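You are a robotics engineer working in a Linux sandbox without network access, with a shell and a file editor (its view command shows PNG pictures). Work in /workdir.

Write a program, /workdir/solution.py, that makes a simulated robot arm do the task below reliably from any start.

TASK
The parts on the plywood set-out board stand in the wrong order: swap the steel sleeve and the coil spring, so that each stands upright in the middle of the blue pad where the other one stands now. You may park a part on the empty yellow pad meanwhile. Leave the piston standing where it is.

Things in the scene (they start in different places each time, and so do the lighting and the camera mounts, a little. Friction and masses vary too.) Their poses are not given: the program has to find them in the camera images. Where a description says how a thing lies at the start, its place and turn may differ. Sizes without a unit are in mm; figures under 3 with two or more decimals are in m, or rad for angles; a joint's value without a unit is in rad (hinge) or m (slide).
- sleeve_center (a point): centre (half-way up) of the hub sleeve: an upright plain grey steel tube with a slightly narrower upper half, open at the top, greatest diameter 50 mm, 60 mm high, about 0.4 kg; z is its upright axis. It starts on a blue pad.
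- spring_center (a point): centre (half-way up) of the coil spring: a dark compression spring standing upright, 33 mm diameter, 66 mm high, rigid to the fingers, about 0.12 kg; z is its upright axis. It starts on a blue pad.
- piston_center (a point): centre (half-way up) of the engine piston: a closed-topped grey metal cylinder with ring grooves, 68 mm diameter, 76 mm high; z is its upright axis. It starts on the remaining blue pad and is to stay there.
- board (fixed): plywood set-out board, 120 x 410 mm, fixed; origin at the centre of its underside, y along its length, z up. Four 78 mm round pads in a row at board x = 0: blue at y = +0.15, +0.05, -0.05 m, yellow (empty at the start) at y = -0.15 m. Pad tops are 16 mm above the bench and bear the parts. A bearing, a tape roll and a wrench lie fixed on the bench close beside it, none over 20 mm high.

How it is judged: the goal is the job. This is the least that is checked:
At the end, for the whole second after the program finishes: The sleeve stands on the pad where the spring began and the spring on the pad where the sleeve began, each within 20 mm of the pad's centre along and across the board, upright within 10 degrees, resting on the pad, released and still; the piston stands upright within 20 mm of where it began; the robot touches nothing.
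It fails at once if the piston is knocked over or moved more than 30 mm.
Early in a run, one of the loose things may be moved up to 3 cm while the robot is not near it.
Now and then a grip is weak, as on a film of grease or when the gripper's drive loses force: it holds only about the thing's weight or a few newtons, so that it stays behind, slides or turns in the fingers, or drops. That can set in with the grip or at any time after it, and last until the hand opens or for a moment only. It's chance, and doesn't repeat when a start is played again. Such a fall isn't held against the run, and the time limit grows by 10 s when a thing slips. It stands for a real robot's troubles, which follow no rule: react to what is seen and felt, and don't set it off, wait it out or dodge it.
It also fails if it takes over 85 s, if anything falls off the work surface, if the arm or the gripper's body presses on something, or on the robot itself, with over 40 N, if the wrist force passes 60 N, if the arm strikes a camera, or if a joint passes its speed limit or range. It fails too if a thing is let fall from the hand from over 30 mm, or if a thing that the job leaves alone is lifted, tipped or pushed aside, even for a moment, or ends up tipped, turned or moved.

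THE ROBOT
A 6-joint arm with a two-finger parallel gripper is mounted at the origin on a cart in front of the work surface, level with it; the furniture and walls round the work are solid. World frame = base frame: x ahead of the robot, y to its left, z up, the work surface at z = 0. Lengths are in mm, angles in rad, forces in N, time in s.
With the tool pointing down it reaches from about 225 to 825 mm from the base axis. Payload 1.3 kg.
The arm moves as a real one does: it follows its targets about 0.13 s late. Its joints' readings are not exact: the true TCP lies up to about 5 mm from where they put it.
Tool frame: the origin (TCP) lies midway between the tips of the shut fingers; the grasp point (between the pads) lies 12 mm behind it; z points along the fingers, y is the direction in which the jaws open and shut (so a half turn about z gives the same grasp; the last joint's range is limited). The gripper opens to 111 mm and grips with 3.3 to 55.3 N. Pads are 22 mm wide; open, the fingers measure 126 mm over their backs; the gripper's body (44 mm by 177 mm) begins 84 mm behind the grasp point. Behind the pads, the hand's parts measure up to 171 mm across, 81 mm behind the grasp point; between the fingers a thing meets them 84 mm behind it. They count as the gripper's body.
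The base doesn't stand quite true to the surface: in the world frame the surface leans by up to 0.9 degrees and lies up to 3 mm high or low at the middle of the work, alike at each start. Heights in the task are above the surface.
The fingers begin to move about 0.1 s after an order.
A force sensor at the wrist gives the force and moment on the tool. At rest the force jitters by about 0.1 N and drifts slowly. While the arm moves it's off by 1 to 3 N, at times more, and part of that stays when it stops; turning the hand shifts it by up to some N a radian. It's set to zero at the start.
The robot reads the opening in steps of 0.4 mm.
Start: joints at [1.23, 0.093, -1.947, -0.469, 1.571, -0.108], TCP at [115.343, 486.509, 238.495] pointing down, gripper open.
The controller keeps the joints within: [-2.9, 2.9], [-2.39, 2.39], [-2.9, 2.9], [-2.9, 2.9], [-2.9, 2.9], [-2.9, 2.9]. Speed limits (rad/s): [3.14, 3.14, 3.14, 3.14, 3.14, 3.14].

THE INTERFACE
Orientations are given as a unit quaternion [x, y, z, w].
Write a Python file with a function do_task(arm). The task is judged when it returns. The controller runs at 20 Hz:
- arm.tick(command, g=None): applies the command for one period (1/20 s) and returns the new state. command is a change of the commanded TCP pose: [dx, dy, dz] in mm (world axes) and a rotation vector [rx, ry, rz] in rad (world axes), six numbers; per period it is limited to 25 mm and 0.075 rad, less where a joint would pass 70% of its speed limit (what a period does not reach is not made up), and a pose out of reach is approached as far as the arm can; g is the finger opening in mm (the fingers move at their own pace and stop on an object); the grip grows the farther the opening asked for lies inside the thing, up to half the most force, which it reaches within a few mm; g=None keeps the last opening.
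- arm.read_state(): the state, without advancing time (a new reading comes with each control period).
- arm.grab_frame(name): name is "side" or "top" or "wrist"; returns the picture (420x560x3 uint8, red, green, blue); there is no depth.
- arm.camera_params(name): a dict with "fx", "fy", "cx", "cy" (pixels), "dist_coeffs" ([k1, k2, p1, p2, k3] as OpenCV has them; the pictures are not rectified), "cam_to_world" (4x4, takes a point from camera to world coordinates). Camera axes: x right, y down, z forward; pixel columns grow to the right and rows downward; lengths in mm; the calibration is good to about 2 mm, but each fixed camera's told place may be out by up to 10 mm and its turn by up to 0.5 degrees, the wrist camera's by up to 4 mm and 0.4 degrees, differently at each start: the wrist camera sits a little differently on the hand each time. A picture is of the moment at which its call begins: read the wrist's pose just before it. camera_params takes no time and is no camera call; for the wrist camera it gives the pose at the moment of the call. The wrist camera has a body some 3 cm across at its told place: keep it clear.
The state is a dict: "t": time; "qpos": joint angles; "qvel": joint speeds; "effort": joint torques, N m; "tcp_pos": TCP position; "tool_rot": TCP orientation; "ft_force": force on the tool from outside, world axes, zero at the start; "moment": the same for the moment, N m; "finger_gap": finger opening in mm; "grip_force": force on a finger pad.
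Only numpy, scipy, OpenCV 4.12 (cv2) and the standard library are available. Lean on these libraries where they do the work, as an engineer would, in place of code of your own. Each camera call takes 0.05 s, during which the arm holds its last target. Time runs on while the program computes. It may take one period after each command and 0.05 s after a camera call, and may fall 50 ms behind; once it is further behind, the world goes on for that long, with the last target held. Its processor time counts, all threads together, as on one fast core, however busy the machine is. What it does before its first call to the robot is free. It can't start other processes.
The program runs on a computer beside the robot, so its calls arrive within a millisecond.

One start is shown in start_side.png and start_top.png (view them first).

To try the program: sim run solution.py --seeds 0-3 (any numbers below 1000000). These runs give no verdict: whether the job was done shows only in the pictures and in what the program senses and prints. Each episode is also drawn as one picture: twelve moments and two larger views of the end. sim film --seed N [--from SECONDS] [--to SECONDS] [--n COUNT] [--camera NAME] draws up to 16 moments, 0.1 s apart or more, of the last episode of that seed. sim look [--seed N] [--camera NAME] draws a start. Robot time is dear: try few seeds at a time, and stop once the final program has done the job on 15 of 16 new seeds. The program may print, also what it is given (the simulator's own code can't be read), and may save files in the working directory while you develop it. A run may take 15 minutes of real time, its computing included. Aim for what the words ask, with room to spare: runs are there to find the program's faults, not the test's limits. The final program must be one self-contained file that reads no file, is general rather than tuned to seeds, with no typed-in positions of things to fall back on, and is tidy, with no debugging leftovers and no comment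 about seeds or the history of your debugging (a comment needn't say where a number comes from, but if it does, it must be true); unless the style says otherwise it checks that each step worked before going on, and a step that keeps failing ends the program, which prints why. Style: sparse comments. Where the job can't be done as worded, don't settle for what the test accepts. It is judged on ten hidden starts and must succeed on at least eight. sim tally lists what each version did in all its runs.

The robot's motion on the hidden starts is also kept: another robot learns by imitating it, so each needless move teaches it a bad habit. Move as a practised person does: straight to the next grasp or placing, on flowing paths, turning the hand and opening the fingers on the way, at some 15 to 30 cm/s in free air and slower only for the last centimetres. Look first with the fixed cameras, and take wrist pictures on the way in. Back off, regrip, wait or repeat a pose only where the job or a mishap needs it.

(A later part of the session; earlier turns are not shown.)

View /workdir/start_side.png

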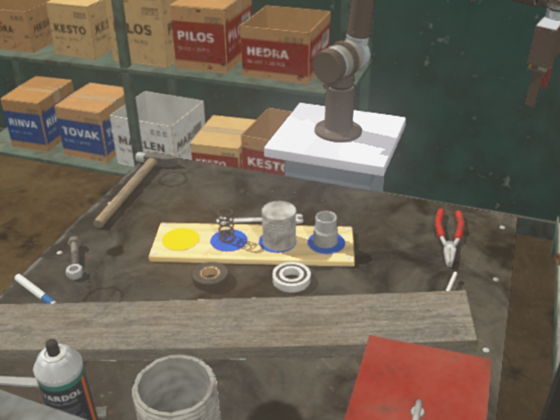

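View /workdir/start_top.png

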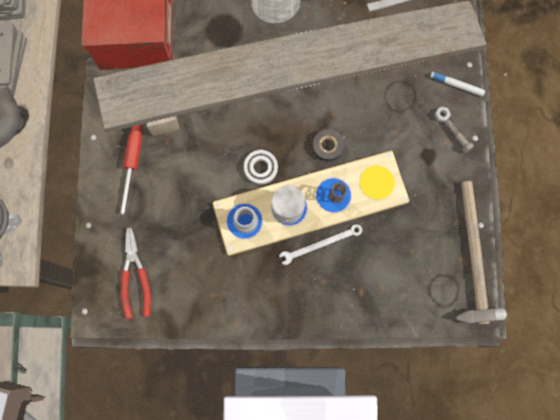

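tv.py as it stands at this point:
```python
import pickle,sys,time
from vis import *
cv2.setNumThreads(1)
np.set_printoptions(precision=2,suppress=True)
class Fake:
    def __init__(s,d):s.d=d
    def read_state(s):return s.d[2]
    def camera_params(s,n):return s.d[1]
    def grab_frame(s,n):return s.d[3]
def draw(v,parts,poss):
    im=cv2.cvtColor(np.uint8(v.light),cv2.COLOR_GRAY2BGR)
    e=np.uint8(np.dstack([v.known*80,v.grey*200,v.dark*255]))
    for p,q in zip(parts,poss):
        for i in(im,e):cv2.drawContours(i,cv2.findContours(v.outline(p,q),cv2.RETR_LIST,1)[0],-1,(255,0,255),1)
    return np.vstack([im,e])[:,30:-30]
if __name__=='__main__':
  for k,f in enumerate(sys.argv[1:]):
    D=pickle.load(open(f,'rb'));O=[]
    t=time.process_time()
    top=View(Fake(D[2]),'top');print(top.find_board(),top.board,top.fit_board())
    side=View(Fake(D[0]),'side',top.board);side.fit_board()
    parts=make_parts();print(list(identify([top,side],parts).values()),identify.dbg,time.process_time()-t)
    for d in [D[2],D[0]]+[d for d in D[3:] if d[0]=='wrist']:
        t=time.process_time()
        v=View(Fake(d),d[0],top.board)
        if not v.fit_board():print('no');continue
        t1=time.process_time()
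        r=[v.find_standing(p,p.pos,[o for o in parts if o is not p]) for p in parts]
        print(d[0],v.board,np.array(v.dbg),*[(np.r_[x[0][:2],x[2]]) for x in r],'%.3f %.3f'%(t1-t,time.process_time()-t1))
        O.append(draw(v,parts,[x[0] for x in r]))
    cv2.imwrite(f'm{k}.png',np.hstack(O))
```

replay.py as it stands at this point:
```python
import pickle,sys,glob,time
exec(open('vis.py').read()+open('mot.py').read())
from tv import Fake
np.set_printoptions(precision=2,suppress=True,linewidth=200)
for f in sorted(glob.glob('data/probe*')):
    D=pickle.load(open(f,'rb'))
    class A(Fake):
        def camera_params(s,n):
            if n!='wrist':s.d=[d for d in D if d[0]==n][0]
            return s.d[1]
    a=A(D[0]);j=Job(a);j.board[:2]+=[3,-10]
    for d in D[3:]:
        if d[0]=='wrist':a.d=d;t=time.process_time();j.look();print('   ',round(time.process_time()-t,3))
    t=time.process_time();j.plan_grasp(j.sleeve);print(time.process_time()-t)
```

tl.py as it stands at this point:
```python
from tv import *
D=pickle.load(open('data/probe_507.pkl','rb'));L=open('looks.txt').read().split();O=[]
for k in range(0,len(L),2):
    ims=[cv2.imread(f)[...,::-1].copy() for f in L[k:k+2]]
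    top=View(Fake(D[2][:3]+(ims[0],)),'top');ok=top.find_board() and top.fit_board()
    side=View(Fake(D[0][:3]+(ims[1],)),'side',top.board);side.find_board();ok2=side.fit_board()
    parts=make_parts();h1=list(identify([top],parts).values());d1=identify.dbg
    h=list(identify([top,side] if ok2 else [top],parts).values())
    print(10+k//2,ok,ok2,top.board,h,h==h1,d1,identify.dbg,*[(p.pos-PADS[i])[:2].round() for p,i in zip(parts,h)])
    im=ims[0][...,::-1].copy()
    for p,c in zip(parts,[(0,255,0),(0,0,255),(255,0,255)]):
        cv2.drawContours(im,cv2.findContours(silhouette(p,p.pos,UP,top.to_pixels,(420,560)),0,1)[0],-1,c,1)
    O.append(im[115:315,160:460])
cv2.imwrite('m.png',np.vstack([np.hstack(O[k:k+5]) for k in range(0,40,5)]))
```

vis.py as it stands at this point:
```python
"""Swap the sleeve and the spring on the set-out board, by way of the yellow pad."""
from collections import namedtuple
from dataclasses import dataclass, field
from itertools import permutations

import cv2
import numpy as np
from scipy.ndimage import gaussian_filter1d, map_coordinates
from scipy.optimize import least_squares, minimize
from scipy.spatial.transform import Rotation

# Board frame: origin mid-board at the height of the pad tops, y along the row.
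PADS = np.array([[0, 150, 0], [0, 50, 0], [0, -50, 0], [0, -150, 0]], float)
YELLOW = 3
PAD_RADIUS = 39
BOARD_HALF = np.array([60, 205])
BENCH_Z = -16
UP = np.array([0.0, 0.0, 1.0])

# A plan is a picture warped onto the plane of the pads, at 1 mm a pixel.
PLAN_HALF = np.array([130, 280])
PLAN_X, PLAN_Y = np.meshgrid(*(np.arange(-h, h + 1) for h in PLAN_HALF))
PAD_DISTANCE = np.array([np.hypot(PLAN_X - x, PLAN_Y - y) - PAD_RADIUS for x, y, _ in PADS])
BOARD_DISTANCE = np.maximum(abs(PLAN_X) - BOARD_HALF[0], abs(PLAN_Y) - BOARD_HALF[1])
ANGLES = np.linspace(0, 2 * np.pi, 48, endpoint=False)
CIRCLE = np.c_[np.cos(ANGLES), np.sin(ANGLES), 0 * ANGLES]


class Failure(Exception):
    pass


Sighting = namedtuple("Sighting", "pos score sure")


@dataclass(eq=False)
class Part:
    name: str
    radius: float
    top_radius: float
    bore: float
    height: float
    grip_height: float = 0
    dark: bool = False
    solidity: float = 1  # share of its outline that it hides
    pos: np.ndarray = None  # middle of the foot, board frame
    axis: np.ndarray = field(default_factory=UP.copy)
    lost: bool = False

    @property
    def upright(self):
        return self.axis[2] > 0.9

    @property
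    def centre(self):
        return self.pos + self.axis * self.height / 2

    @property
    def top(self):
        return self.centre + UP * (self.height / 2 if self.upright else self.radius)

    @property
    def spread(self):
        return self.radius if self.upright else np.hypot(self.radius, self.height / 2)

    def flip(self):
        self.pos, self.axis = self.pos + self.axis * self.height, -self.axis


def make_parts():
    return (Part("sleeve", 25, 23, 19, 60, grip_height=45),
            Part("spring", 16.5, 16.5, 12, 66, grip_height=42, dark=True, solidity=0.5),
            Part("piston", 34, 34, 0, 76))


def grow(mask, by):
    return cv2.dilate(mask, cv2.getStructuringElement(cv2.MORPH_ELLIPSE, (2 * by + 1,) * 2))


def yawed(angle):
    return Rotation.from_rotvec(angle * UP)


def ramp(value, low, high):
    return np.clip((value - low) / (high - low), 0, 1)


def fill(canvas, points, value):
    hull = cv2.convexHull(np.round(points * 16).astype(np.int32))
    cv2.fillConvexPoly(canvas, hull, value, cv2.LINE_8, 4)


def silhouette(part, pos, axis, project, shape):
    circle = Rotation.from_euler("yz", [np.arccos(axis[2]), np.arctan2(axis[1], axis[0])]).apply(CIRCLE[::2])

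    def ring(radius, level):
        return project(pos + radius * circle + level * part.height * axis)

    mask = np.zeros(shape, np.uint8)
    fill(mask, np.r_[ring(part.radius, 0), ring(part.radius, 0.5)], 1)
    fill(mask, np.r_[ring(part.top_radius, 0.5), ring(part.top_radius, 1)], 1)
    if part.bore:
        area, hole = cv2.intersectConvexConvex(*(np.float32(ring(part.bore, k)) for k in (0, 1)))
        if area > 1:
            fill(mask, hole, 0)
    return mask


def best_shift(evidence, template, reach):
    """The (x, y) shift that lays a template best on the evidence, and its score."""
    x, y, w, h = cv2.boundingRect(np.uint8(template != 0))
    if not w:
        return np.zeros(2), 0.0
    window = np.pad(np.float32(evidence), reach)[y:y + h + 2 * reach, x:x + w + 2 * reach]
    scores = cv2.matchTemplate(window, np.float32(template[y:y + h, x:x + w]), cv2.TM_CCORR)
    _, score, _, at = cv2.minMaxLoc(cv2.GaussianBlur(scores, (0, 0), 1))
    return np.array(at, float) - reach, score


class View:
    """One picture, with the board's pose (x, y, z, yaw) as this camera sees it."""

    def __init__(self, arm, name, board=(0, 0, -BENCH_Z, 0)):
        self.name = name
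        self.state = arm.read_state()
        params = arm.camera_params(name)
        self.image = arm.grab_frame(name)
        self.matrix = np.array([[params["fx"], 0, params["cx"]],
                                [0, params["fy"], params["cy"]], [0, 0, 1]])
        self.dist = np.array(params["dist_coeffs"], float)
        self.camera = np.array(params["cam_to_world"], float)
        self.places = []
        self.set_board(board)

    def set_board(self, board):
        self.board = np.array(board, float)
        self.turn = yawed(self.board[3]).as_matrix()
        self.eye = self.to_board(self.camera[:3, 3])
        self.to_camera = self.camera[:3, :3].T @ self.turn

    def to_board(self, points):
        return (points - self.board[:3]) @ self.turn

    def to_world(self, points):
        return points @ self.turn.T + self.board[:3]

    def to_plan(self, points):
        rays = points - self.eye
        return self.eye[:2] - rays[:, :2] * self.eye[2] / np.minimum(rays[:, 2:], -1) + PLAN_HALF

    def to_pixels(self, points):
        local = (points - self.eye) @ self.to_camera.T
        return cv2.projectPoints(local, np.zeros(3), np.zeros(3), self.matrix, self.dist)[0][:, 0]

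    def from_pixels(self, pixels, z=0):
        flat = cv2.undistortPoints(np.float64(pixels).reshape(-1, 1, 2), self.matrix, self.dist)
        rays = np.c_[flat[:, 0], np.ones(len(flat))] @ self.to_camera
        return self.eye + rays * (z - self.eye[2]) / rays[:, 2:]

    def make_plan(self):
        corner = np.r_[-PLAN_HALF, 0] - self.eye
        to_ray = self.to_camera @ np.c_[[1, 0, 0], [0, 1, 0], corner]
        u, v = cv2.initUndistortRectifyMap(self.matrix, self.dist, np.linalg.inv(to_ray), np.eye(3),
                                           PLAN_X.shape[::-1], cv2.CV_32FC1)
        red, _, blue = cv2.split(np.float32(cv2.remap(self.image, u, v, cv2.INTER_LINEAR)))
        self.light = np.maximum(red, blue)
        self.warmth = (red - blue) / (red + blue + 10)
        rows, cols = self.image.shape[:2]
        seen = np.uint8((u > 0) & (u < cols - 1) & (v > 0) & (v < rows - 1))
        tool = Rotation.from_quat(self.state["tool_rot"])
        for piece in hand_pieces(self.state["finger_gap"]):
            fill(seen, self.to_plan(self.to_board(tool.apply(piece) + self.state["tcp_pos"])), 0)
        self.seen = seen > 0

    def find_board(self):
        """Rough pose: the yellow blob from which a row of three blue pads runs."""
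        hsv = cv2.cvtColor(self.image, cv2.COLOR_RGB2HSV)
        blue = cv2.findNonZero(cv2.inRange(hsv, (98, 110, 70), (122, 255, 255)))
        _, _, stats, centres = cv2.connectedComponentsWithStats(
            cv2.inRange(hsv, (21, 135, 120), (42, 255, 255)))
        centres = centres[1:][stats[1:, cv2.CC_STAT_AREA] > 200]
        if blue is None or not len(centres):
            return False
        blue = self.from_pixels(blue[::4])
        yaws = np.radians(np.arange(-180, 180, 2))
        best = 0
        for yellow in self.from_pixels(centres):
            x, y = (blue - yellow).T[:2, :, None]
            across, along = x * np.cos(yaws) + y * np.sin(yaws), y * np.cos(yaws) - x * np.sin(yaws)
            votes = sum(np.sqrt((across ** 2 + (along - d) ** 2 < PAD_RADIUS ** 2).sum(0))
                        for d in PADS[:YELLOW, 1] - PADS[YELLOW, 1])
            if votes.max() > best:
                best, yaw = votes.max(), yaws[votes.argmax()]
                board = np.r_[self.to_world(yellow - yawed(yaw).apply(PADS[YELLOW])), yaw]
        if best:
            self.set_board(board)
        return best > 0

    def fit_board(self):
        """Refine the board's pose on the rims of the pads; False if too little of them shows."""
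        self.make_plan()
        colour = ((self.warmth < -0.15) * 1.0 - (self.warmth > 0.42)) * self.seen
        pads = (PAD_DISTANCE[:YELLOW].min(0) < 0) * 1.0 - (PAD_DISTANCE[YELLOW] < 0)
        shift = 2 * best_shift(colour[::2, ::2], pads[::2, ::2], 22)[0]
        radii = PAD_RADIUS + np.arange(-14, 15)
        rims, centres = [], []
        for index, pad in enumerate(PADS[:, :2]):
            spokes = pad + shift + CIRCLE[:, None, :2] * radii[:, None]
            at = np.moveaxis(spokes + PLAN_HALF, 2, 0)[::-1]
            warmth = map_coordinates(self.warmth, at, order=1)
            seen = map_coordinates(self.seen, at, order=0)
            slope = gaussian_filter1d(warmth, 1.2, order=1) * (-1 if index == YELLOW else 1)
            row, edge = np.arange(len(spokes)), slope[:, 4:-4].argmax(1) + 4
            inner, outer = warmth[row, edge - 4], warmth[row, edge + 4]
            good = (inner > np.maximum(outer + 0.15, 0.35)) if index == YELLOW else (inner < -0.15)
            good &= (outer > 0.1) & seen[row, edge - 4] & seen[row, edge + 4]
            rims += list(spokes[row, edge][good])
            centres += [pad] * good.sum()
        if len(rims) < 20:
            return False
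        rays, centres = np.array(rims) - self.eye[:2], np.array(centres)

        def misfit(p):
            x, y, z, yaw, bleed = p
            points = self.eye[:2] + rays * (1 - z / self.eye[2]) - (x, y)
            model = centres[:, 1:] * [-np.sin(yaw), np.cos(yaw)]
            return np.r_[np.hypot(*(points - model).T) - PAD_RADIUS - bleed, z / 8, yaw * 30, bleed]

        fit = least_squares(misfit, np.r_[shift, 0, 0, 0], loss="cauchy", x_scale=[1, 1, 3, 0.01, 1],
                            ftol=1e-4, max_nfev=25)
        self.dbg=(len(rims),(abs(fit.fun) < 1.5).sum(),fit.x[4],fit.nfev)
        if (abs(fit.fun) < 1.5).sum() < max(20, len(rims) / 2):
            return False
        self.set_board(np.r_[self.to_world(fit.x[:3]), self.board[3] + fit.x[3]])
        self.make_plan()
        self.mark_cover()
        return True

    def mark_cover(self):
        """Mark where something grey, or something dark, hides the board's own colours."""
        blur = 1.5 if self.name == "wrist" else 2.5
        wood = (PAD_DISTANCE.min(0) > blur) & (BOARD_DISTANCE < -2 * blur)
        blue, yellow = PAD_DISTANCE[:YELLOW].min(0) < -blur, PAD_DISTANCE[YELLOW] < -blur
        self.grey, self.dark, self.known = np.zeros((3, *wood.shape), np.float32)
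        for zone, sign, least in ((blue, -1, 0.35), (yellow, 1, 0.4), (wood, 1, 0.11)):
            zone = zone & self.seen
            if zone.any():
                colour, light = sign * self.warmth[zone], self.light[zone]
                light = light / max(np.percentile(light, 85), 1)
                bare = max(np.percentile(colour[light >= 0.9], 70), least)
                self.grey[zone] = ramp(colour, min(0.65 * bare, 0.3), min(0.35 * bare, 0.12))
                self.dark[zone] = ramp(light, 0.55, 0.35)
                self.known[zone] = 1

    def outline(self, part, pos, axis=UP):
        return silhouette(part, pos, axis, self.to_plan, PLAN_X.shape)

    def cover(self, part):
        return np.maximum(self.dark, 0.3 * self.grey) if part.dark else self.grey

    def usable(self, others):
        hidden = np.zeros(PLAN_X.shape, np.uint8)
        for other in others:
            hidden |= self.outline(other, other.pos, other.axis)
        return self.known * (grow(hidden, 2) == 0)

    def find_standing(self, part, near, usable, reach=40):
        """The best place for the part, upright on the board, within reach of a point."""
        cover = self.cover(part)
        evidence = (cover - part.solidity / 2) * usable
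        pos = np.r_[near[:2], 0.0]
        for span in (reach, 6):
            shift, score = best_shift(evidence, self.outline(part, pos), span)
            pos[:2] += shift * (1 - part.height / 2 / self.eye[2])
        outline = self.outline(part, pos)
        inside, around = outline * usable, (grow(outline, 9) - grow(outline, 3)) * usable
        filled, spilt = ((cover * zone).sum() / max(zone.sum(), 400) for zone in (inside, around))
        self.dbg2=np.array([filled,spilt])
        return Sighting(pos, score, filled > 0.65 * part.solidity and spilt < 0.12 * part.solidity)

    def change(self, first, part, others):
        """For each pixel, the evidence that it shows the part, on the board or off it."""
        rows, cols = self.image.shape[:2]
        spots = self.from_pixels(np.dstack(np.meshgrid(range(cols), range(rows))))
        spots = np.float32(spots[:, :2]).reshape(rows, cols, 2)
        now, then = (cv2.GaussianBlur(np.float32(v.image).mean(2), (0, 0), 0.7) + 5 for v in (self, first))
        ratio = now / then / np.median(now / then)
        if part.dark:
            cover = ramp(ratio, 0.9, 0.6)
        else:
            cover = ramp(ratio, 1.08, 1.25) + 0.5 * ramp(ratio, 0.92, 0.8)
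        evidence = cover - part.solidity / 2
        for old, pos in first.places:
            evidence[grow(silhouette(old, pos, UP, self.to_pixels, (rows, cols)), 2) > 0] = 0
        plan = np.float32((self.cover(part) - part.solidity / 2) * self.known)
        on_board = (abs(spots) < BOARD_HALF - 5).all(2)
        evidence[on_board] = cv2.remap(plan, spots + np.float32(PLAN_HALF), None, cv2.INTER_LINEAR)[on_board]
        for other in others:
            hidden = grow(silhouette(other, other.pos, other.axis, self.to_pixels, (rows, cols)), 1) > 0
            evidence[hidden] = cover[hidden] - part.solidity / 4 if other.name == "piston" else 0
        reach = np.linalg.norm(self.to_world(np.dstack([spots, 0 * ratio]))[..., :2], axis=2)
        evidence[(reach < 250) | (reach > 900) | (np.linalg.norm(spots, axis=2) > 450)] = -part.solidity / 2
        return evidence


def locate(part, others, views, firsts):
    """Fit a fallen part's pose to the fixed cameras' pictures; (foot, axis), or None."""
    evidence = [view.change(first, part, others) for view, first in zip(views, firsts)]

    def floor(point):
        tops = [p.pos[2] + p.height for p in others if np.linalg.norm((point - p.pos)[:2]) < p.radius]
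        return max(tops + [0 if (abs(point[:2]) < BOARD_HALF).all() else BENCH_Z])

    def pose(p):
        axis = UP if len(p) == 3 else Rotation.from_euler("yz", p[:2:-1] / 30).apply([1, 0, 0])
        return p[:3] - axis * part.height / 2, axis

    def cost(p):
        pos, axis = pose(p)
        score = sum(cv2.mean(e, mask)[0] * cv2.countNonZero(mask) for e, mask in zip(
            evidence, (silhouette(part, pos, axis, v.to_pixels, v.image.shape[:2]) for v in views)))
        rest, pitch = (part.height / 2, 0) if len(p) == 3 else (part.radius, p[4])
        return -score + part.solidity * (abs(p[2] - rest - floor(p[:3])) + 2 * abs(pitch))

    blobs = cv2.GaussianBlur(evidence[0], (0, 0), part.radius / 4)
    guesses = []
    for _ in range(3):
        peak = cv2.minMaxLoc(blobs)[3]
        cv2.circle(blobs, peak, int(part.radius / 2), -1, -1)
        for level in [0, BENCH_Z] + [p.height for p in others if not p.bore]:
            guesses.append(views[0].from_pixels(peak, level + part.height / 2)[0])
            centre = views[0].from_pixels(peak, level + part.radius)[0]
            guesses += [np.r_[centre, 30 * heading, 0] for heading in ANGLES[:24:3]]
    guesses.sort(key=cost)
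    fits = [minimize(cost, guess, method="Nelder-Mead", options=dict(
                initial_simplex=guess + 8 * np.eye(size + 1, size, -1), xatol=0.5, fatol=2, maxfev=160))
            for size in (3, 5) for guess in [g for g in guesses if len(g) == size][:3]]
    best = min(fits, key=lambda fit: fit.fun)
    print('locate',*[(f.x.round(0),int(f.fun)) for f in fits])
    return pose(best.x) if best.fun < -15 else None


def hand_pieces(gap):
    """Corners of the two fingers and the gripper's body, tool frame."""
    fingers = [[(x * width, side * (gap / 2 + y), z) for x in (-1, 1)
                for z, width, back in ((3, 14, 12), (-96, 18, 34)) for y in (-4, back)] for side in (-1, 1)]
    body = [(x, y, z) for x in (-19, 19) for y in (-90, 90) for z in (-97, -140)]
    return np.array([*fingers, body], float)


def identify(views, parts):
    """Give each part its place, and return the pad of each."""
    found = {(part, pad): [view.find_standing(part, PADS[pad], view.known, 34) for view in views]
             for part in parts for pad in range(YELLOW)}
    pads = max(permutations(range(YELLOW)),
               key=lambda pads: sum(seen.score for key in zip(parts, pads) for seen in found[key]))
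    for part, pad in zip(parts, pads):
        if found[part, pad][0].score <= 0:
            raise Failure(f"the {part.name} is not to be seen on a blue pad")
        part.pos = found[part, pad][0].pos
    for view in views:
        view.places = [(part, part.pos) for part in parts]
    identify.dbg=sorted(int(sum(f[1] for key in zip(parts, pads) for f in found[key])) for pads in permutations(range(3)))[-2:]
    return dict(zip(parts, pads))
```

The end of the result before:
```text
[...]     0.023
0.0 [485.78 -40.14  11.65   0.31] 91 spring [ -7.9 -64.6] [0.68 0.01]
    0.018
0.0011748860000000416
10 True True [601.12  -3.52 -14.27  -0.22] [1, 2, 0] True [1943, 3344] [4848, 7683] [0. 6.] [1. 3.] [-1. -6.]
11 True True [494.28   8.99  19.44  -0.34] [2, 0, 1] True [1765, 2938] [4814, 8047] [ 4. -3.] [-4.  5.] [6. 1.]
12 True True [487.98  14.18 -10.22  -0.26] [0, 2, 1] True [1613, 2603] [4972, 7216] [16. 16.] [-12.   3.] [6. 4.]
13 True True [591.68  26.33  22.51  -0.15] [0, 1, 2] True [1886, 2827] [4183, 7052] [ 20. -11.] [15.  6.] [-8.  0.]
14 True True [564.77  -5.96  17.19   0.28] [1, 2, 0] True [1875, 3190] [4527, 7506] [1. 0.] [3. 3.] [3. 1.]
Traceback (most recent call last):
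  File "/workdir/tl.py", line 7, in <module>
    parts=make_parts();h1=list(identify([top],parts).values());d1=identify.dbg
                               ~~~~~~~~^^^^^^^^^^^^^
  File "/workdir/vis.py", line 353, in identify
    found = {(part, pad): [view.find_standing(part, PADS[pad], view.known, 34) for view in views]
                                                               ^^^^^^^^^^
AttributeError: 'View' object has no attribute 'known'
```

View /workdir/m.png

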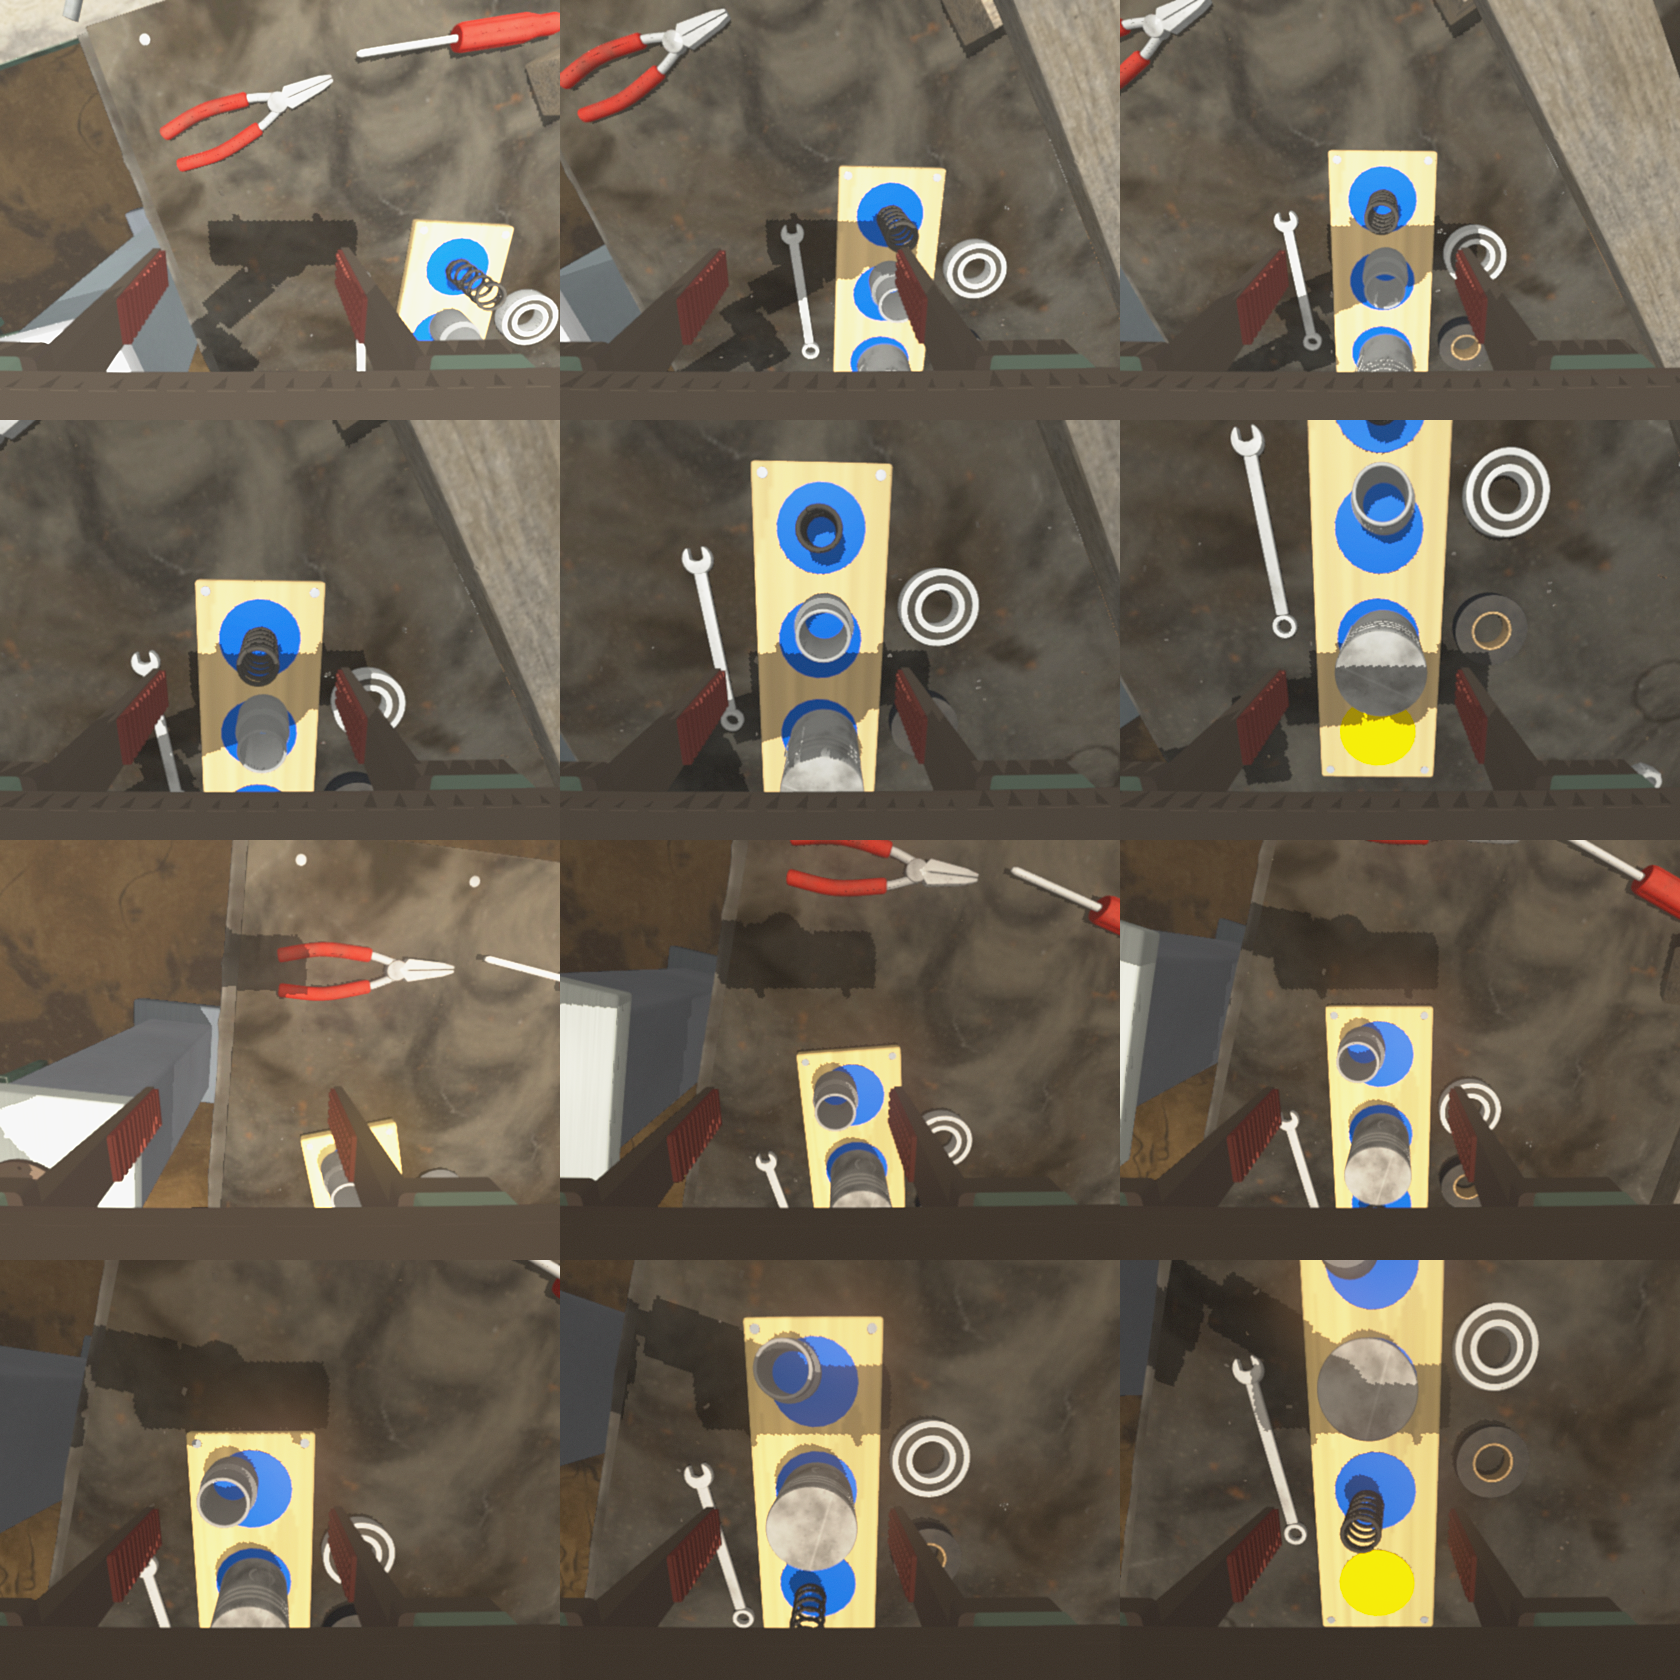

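```bash
cd /workdir; cat > tc.py <<'E'
from tv import *
D=pickle.load(open('data/probe_507.pkl','rb'));L=open('looks.txt').read().split();O=[]
for k in range(0,len(L),2):
    im=cv2.imread(L[k])[...,::-1].copy()
    top=View(Fake(D[2][:3]+(im,)),'top');a=top.find_board();b=a and top.fit_board()
    if b:
        zs=[(PAD_DISTANCE[:3].min(0)<-3)&(top.warmth<-.2),PAD_DISTANCE[3]<-3,(PAD_DISTANCE.min(0)>3)&(BOARD_DISTANCE<-5)]
        u,v=top.to_pixels(PADS)[3].astype(int)
        print(10+k//2,np.array([np.median(top.warmth[z]) for z in zs]),im[v,u],cv2.cvtColor(im,cv2.COLOR_RGB2HSV)[v,u],np.array(top.dbg))
    else:print(10+k//2,a,b)
    O.append(im[115:315,160:460,::-1])
cv2.imwrite('m.png',np.vstack([np.hstack(O[k:k+5]) for k in range(0,40,5)]))
E
python3 tc.py
```

View /workdir/m.png

```text
10 [-0.38  0.45  0.15] [255 248  92] [ 29 163 255] [154.   155.    -1.05   8.  ]
11 [-0.52  0.51  0.14] [255 255  84] [ 30 171 255] [142.   145.    -1.25   5.  ]
12 [-0.4   0.44  0.14] [233 232  91] [ 30 155 233] [156.   158.    -1.19  10.  ]
13 [-0.37  0.41  0.15] [255 243 106] [ 28 149 255] [124.   127.    -0.84   7.  ]
14 [-0.49  0.5   0.14] [255 243  80] [ 28 175 255] [134.   137.    -1.41   7.  ]
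15 False False
16 [-0.53  0.46  0.12] [230 232  86] [ 30 160 232] [ 99.   101.    -1.32   8.  ]
17 [-0.33  0.48  0.17] [246 234  83] [ 28 169 246] [164.   167.    -0.96   7.  ]
18 [-0.46  0.49  0.16] [255 239  82] [ 27 173 255] [149.   151.    -1.49   8.  ]
19 [-0.41  0.49  0.15] [246 225  81] [ 26 171 246] [146.   145.    -1.58   7.  ]
20 [-0.5   0.46  0.15] [242 219  86] [ 26 164 242] [154.   156.    -1.49   7.  ]
21 [-0.34  0.47  0.12] [244 233  85] [ 28 166 244] [110.   112.    -1.46  10.  ]
22 [-0.44  0.47  0.09] [232 232  78] [ 30 169 232] [58.  58.  -1.4 11. ]
23 [-0.54  0.58  0.16] [252 227  65] [ 26 189 252] [148.   143.    -2.03   7.  ]
24 [-0.43  0.39  0.12] [218 216  93] [ 30 146 218] [96.   99.   -0.87  5.  ]
25 [-0.36  0.52  0.14] [255 229  78] [ 26 177 255] [129.   125.    -1.24   7.  ]
26 [-0.38  0.44  0.13] [255 255  96] [ 30 159 255] [159.   161.    -1.34   6.  ]
27 [-0.52  0.51  0.15] [249 244  75] [ 29 178 249] [130.   131.    -1.52  10.  ]
28 [-0.49  0.44  0.14] [236 225  86] [ 28 162 236] [134.   137.    -1.38   7.  ]
29 [-0.48  0.5   0.16] [248 235  77] [ 28 176 248] [135.   136.    -1.61   6.  ]
30 [-0.42  0.51  0.15] [255 240  80] [ 27 175 255] [157.   159.    -1.28   7.  ]
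31 False False
32 [-0.52  0.45  0.12] [234 234  85] [ 30 162 234] [93.   95.   -1.43  9.  ]
33 [-0.56  0.49  0.09] [246 244  78] [ 30 174 246] [51.   52.   -1.68  8.  ]
34 [-0.34  0.41  0.13] [226 227  91] [ 30 153 227] [167.   170.    -0.97   7.  ]
35 [-0.32  0.49  0.14] [255 243  84] [ 28 171 255] [148.   148.    -1.18   6.  ]
36 [-0.38  0.43  0.16] [239 241  91] [ 30 159 241] [154.   156.    -1.21   7.  ]
37 [-0.49  0.51  0.13] [238 238  73] [ 30 177 238] [124.   125.    -1.38   8.  ]
38 [-0.41  0.45  0.12] [231 231  83] [ 30 163 231] [114.   117.    -1.21   6.  ]
39 [-0.5   0.44  0.14] [235 237  91] [ 30 157 237] [150.   150.    -1.38   7.  ]
40 [-0.36  0.42  0.14] [245 245  96] [ 30 155 245] [139.   142.    -1.04   8.  ]
41 [-0.34  0.4   0.16] [255 233 108] [ 26 147 255] [134.   136.    -1.02   8.  ]
42 [-0.31  0.36  0.12] [238 239 112] [ 30 135 239] [78.   80.   -0.85  8.  ]
43 [-0.46  0.52  0.16] [237 238  71] [ 30 179 238] [145.   145.    -1.41   8.  ]
44 [-0.54  0.55  0.16] [252 235  69] [ 27 185 252] [124.   123.    -1.85   6.  ]
45 [-0.55  0.57  0.16] [255 232  68] [ 26 187 255] [132.   134.    -1.89   6.  ]
46 [-0.49  0.47  0.16] [242 243  83] [ 30 168 243] [150.   153.    -1.23   5.  ]
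47 [-0.5   0.46  0.13] [235 226  87] [ 28 161 235] [122.   125.    -1.38   9.  ]
48 [-0.46  0.51  0.17] [244 236  71] [ 29 181 244] [152.   153.    -1.56   9.  ]
49 [-0.38  0.46  0.13] [255 245  92] [ 28 163 255] [129.   131.    -1.16  10.  ]
```

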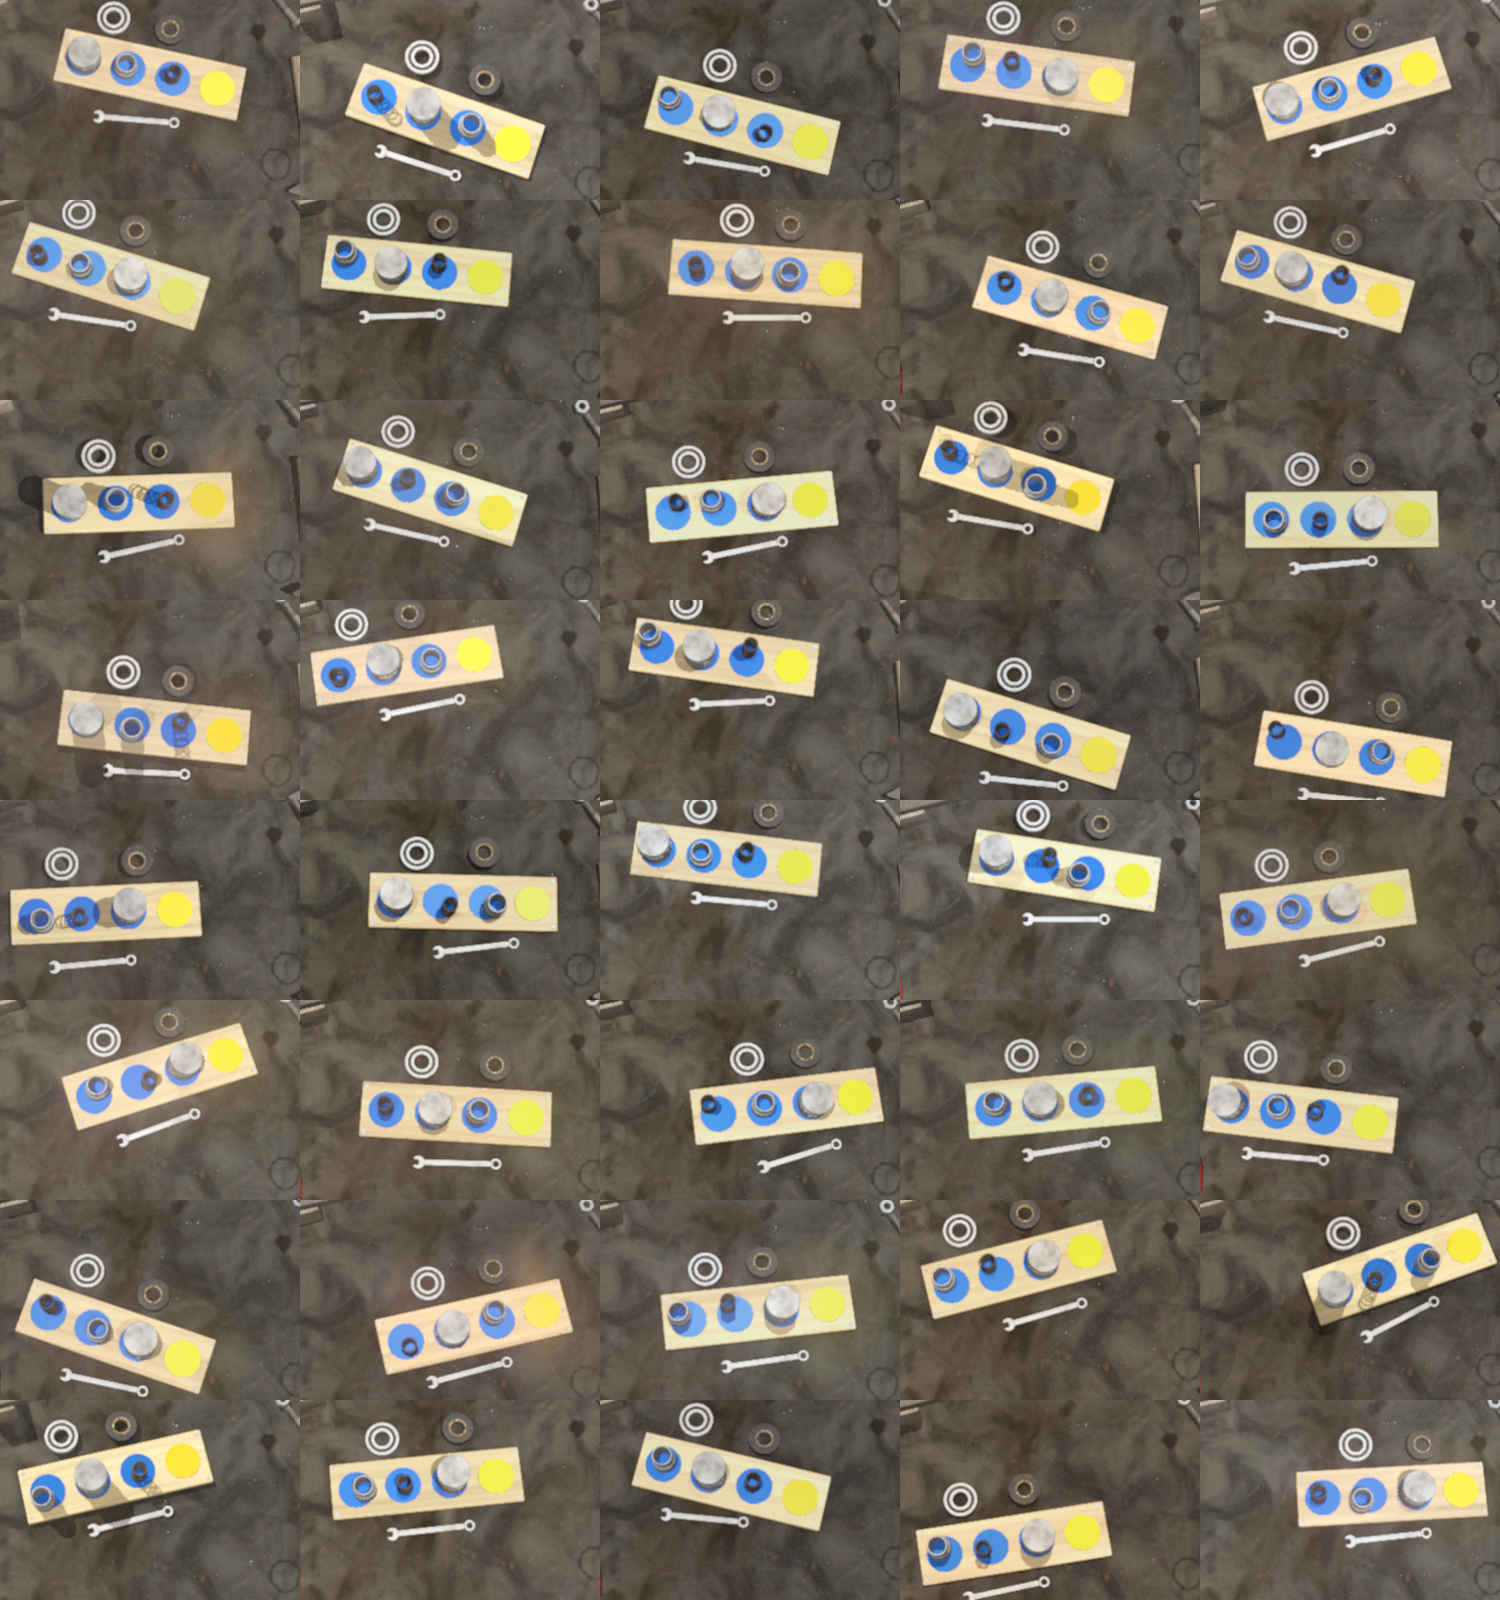

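```bash
cd /workdir; python3 - <<'E'
s=open('vis.py').read()
a=s.index("        blue = cv2.findNonZero");b=s.index("        if blue is None")
s=s[:a]+'''        blue = cv2.findNonZero(cv2.inRange(hsv, (98, 80, 70), (122, 255, 255)))
        pad_area = np.pi * (PAD_RADIUS * self.matrix[0, 0] / self.eye[2]) ** 2
        centres = []
        for saturation in (90, 115, 140):
            _, _, stats, middles = cv2.connectedComponentsWithStats(
                cv2.inRange(hsv, (22, saturation, 120), (42, 255, 255)))
            centres += list(middles[abs(stats[:, cv2.CC_STAT_AREA] / pad_area - 1) < 0.5])
'''+s[b:]
s=s.replace("not len(centres)","not centres")
s=s.replace('''        colour = ((self.warmth < -0.15) * 1.0 - (self.warmth > 0.42)) * self.seen
''','''        pale = self.seen & (abs(self.warmth - 0.16) < 0.12) & (self.light > 0.6 * self.light.max())
        if not pale.any():
            return False
        wood = np.percentile(self.warmth[pale], 40)
        colour = ((self.warmth < -0.15) - ramp(self.warmth, 0.28, 0.5)) * self.seen
''').replace("np.maximum(outer + 0.15, 0.35)","np.maximum(outer + 0.12, 0.26)").replace("(outer > 0.1)","(outer > min(0.65 * wood, 0.1))")
s=s.replace("((blue, -1, 0.35), (yellow, 1, 0.4), (wood, 1, 0.11))","((blue, -1, 0.28), (yellow, 1, 0.3), (wood, 1, 0.07))")
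open('vis.py','w').write(s)
s=open('tl.py').read()
s=s.replace("side.find_board();ok2=side.fit_board()","side.fit_board();ok2=side.fit_board() and side.dbg[1]>60")
open('tl.py','w').write(s)
E
python3 tl.py; python3 replay.py | grep -v '^ '
```

View /workdir/m.png

```text
10 True False [600.94  -3.52 -13.6   -0.22] [1, 2, 0] True [1938, 3339] [1938, 3339] [0. 6.] [2. 3.] [-1. -6.]
11 True True [494.29   8.98  18.83  -0.34] [2, 0, 1] True [1769, 2943] [4816, 8087] [ 4. -3.] [-4.  5.] [6. 1.]
12 True True [488.11  14.1  -11.23  -0.25] [0, 2, 1] True [1619, 2612] [4871, 6983] [16. 17.] [-12.   3.] [6. 4.]
13 True True [591.66  26.31  22.7   -0.15] [0, 1, 2] True [1887, 2826] [4294, 7125] [ 19. -11.] [15.  6.] [-8.  0.]
14 True True [564.73  -5.98  17.33   0.28] [1, 2, 0] True [1875, 3189] [4548, 7542] [1. 0.] [3. 3.] [3. 1.]
15 True True [590.92  83.56  22.3   -0.31] [1, 0, 2] True [2057, 3110] [4973, 7693] [-4. 14.] [-12.   4.] [1. 5.]
16 True True [608.06  69.74  -6.29  -0.11] [0, 2, 1] True [2050, 3123] [4913, 7359] [20.  7.] [12.  3.] [-6.  3.]
17 True True [593.92 -35.95  25.83  -0.08] [2, 0, 1] True [1929, 3198] [4594, 7494] [-6.  5.] [-4. -2.] [ 1. -7.]
18 True True [527.47 -46.88 -10.2   -0.29] [2, 0, 1] True [1818, 3019] [4695, 7575] [  1. -12.] [ 9. -1.] [-1. -4.]
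19 True True [584.99  68.5   -8.74  -0.29] [0, 2, 1] True [1872, 3133] [4858, 7739] [-1.  5.] [20.  3.] [-3.  5.]
20 True True [535.23  22.96   0.91   0.03] [1, 2, 0] True [1782, 2832] [3898, 6887] [ 2. -2.] [-3. -6.] [-3. -7.]
21 True True [560.03  41.36  -7.51  -0.32] [2, 1, 0] True [2013, 2846] [4658, 7300] [ 7. -4.] [6. 3.] [2. 7.]
22 True True [528.55  15.5  -11.6    0.09] [1, 0, 2] True [1554, 2589] [3361, 5982] [16. 15.] [ 16. -13.] [-1. -3.]
23 True True [590.46  69.98  -1.12  -0.3 ] [2, 0, 1] True [1914, 3174] [4784, 7318] [-13.   5.] [8. 4.] [ 3. -2.]
24 True True [496.45  16.35  15.65   0.  ] [0, 1, 2] True [1665, 2671] [4152, 6860] [ -6. -10.] [-8. -5.] [ 5. -6.]
25 True False [482.18 -13.   -12.33  -0.11] [1, 2, 0] True [1863, 2703] [1863, 2703] [-14.   0.] [16. -2.] [-6. -4.]
26 True True [618.85  92.76  -1.28   0.15] [2, 0, 1] True [1960, 3235] [4285, 7007] [-6. -4.] [-14.  -3.] [ 1. -5.]
27 True False [639.65  53.54 -10.77  -0.15] [0, 2, 1] True [2222, 3377] [2222, 3377] [20. 19.] [18. -3.] [-3.  4.]
28 True True [465.52  40.91  16.26  -0.31] [2, 1, 0] True [1741, 2855] [4286, 6686] [-14.   2.] [-18.   6.] [-5. -3.]
29 True True [425.25  -8.09   2.24  -0.17] [2, 0, 1] True [1694, 2633] [3562, 6364] [10. -6.] [19. 16.] [-5. -3.]
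30 True True [513.15  94.97  -3.36   0.05] [0, 1, 2] True [1729, 2617] [4109, 6657] [-15. -17.] [-12.   3.] [ 4. -2.]
31 True True [538.35 -31.93 -11.82  -0.03] [2, 1, 0] True [2122, 3047] [4656, 6714] [ -9. -17.] [-19. -19.] [ 3. -7.]
32 True True [631.97  48.67   2.82  -0.13] [1, 2, 0] True [2175, 3355] [4683, 7434] [-3.  5.] [11. 10.] [5. 7.]
33 True True [606.89 -34.39   1.86  -0.16] [2, 1, 0] True [2053, 2989] [4584, 6889] [-12.  20.] [ 13. -13.] [ 2. -2.]
34 True True [519.26  67.61  15.1    0.13] [1, 0, 2] True [1640, 2685] [3945, 6842] [0. 6.] [-1.  4.] [ 1. -3.]
35 True True [593.57 -24.51   6.18   0.3 ] [0, 1, 2] True [1922, 2651] [4198, 6984] [ 10. -12.] [-10. -21.] [ 6. -3.]
36 True True [509.95 -14.68   2.72  -0.06] [2, 0, 1] True [1827, 3050] [4161, 7140] [3. 5.] [3. 0.] [-3. -4.]
37 True True [529.45 -82.47  -6.87   0.12] [1, 0, 2] True [1866, 2931] [3776, 6709] [6. 3.] [18. 18.] [-4. -6.]
38 True True [532.5  -29.5   20.32   0.09] [0, 2, 1] True [1866, 2893] [4252, 6546] [ 7. -6.] [3. 2.] [0. 0.]
39 True False [509.58 104.63   3.87  -0.12] [1, 2, 0] True [1664, 2801] [1664, 2801] [ 5. -3.] [ 4. 20.] [1. 5.]
40 True True [461.87  73.38  18.57  -0.33] [1, 0, 2] True [1824, 2862] [4287, 7200] [ -5. -17.] [14.  0.] [ 2. -5.]
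41 True True [483.97 -53.26   1.47   0.22] [2, 0, 1] True [1798, 2693] [3930, 6698] [16.  5.] [-17.  -6.] [-3.  1.]
42 True True [514.54 -19.06   2.66   0.11] [0, 1, 2] True [1941, 2738] [4253, 6919] [11. 19.] [20. 15.] [3. 4.]
43 True True [609.69  65.62   2.98   0.26] [0, 1, 2] True [1838, 2825] [4473, 6949] [14. 12.] [19. 12.] [-5. -3.]
44 True True [ 609.36 -112.02    7.12    0.34] [2, 1, 0] True [1925, 3175] [4001, 6909] [-12.  -7.] [-15.  20.] [-6.  4.]
45 True True [591.96  72.86   4.63   0.23] [0, 2, 1] True [1911, 3046] [4072, 6764] [-17.  11.] [-10.   0.] [-1.  2.]
46 True True [575.31  48.98  14.76   0.1 ] [0, 1, 2] True [1871, 3088] [4706, 7414] [ -2. -19.] [-7. -3.] [ 4. -6.]
47 True True [578.22  38.45  25.28  -0.25] [0, 2, 1] True [1922, 3136] [4836, 7287] [ 7. -1.] [1. 4.] [ 0. -4.]
48 True True [448.15  76.74  -9.37   0.16] [0, 1, 2] True [1618, 2521] [3766, 6624] [14.  8.] [-6. 15.] [ 0. -2.]
49 True True [554.15 -93.21  -1.71   0.05] [1, 0, 2] True [2104, 3009] [3204, 5499] [-15.  19.] [2. 9.] [-1.  3.]
0.0 [555.71 -36.8   13.08  -0.35] 23 spring [-39.2 107.8] [0. 0.] UNSURE
0.0 [554.73 -34.91  14.07  -0.35] 71
0.0 [554.42 -34.22  14.91  -0.35] 89 sleeve [ 4.  68.6] [0.92 0.  ]
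0.0 [554.1  -34.75  14.01  -0.35] 62 sleeve [ 4.  68.6] [0.93 0.  ]
0.0 [555.1  -34.05  15.46  -0.35] 106 sleeve [ 4.  69.5] [0.87 0.  ]
0.0 [555.19 -34.15  13.96  -0.35] 112 sleeve [ 4.  69.5] [0.82 0.  ] piston [  4.9 -55.9] [0.97 0.  ]
0.0 [555.46 -34.43  14.07  -0.35] 67 piston [  5.7 -56.8] [0.96 0.  ]
0.0012531890000000434
noboard
0.0 [485.4  -40.59  15.1    0.31] 46 sleeve [-17.6 158.7] [0.88 0.01]
0.0 [485.58 -40.62  14.     0.31] 58 sleeve [-17.6 158.7] [0.86 0.01] piston [ 0.  43.3] [0.92 0.  ]
0.0 [485.04 -40.52  14.95   0.3 ] 57 sleeve [-18.5 158.7] [0.88 0.01]
0.0 [485.48 -40.14  13.45   0.3 ] 94 sleeve [-17.6 157.8] [0.84 0.01] piston [ 0.  44.1] [0.96 0.01]
0.0 [485.7  -39.8   13.89   0.31] 98 spring [ -7.9 -63.7] [0.68 0.  ] piston [ 0.9 44.1] [0.95 0.  ]
0.0 [485.76 -40.27  10.92   0.31] 91 spring [ -7.9 -64.6] [0.68 0.01]
0.0012477800000001427
```

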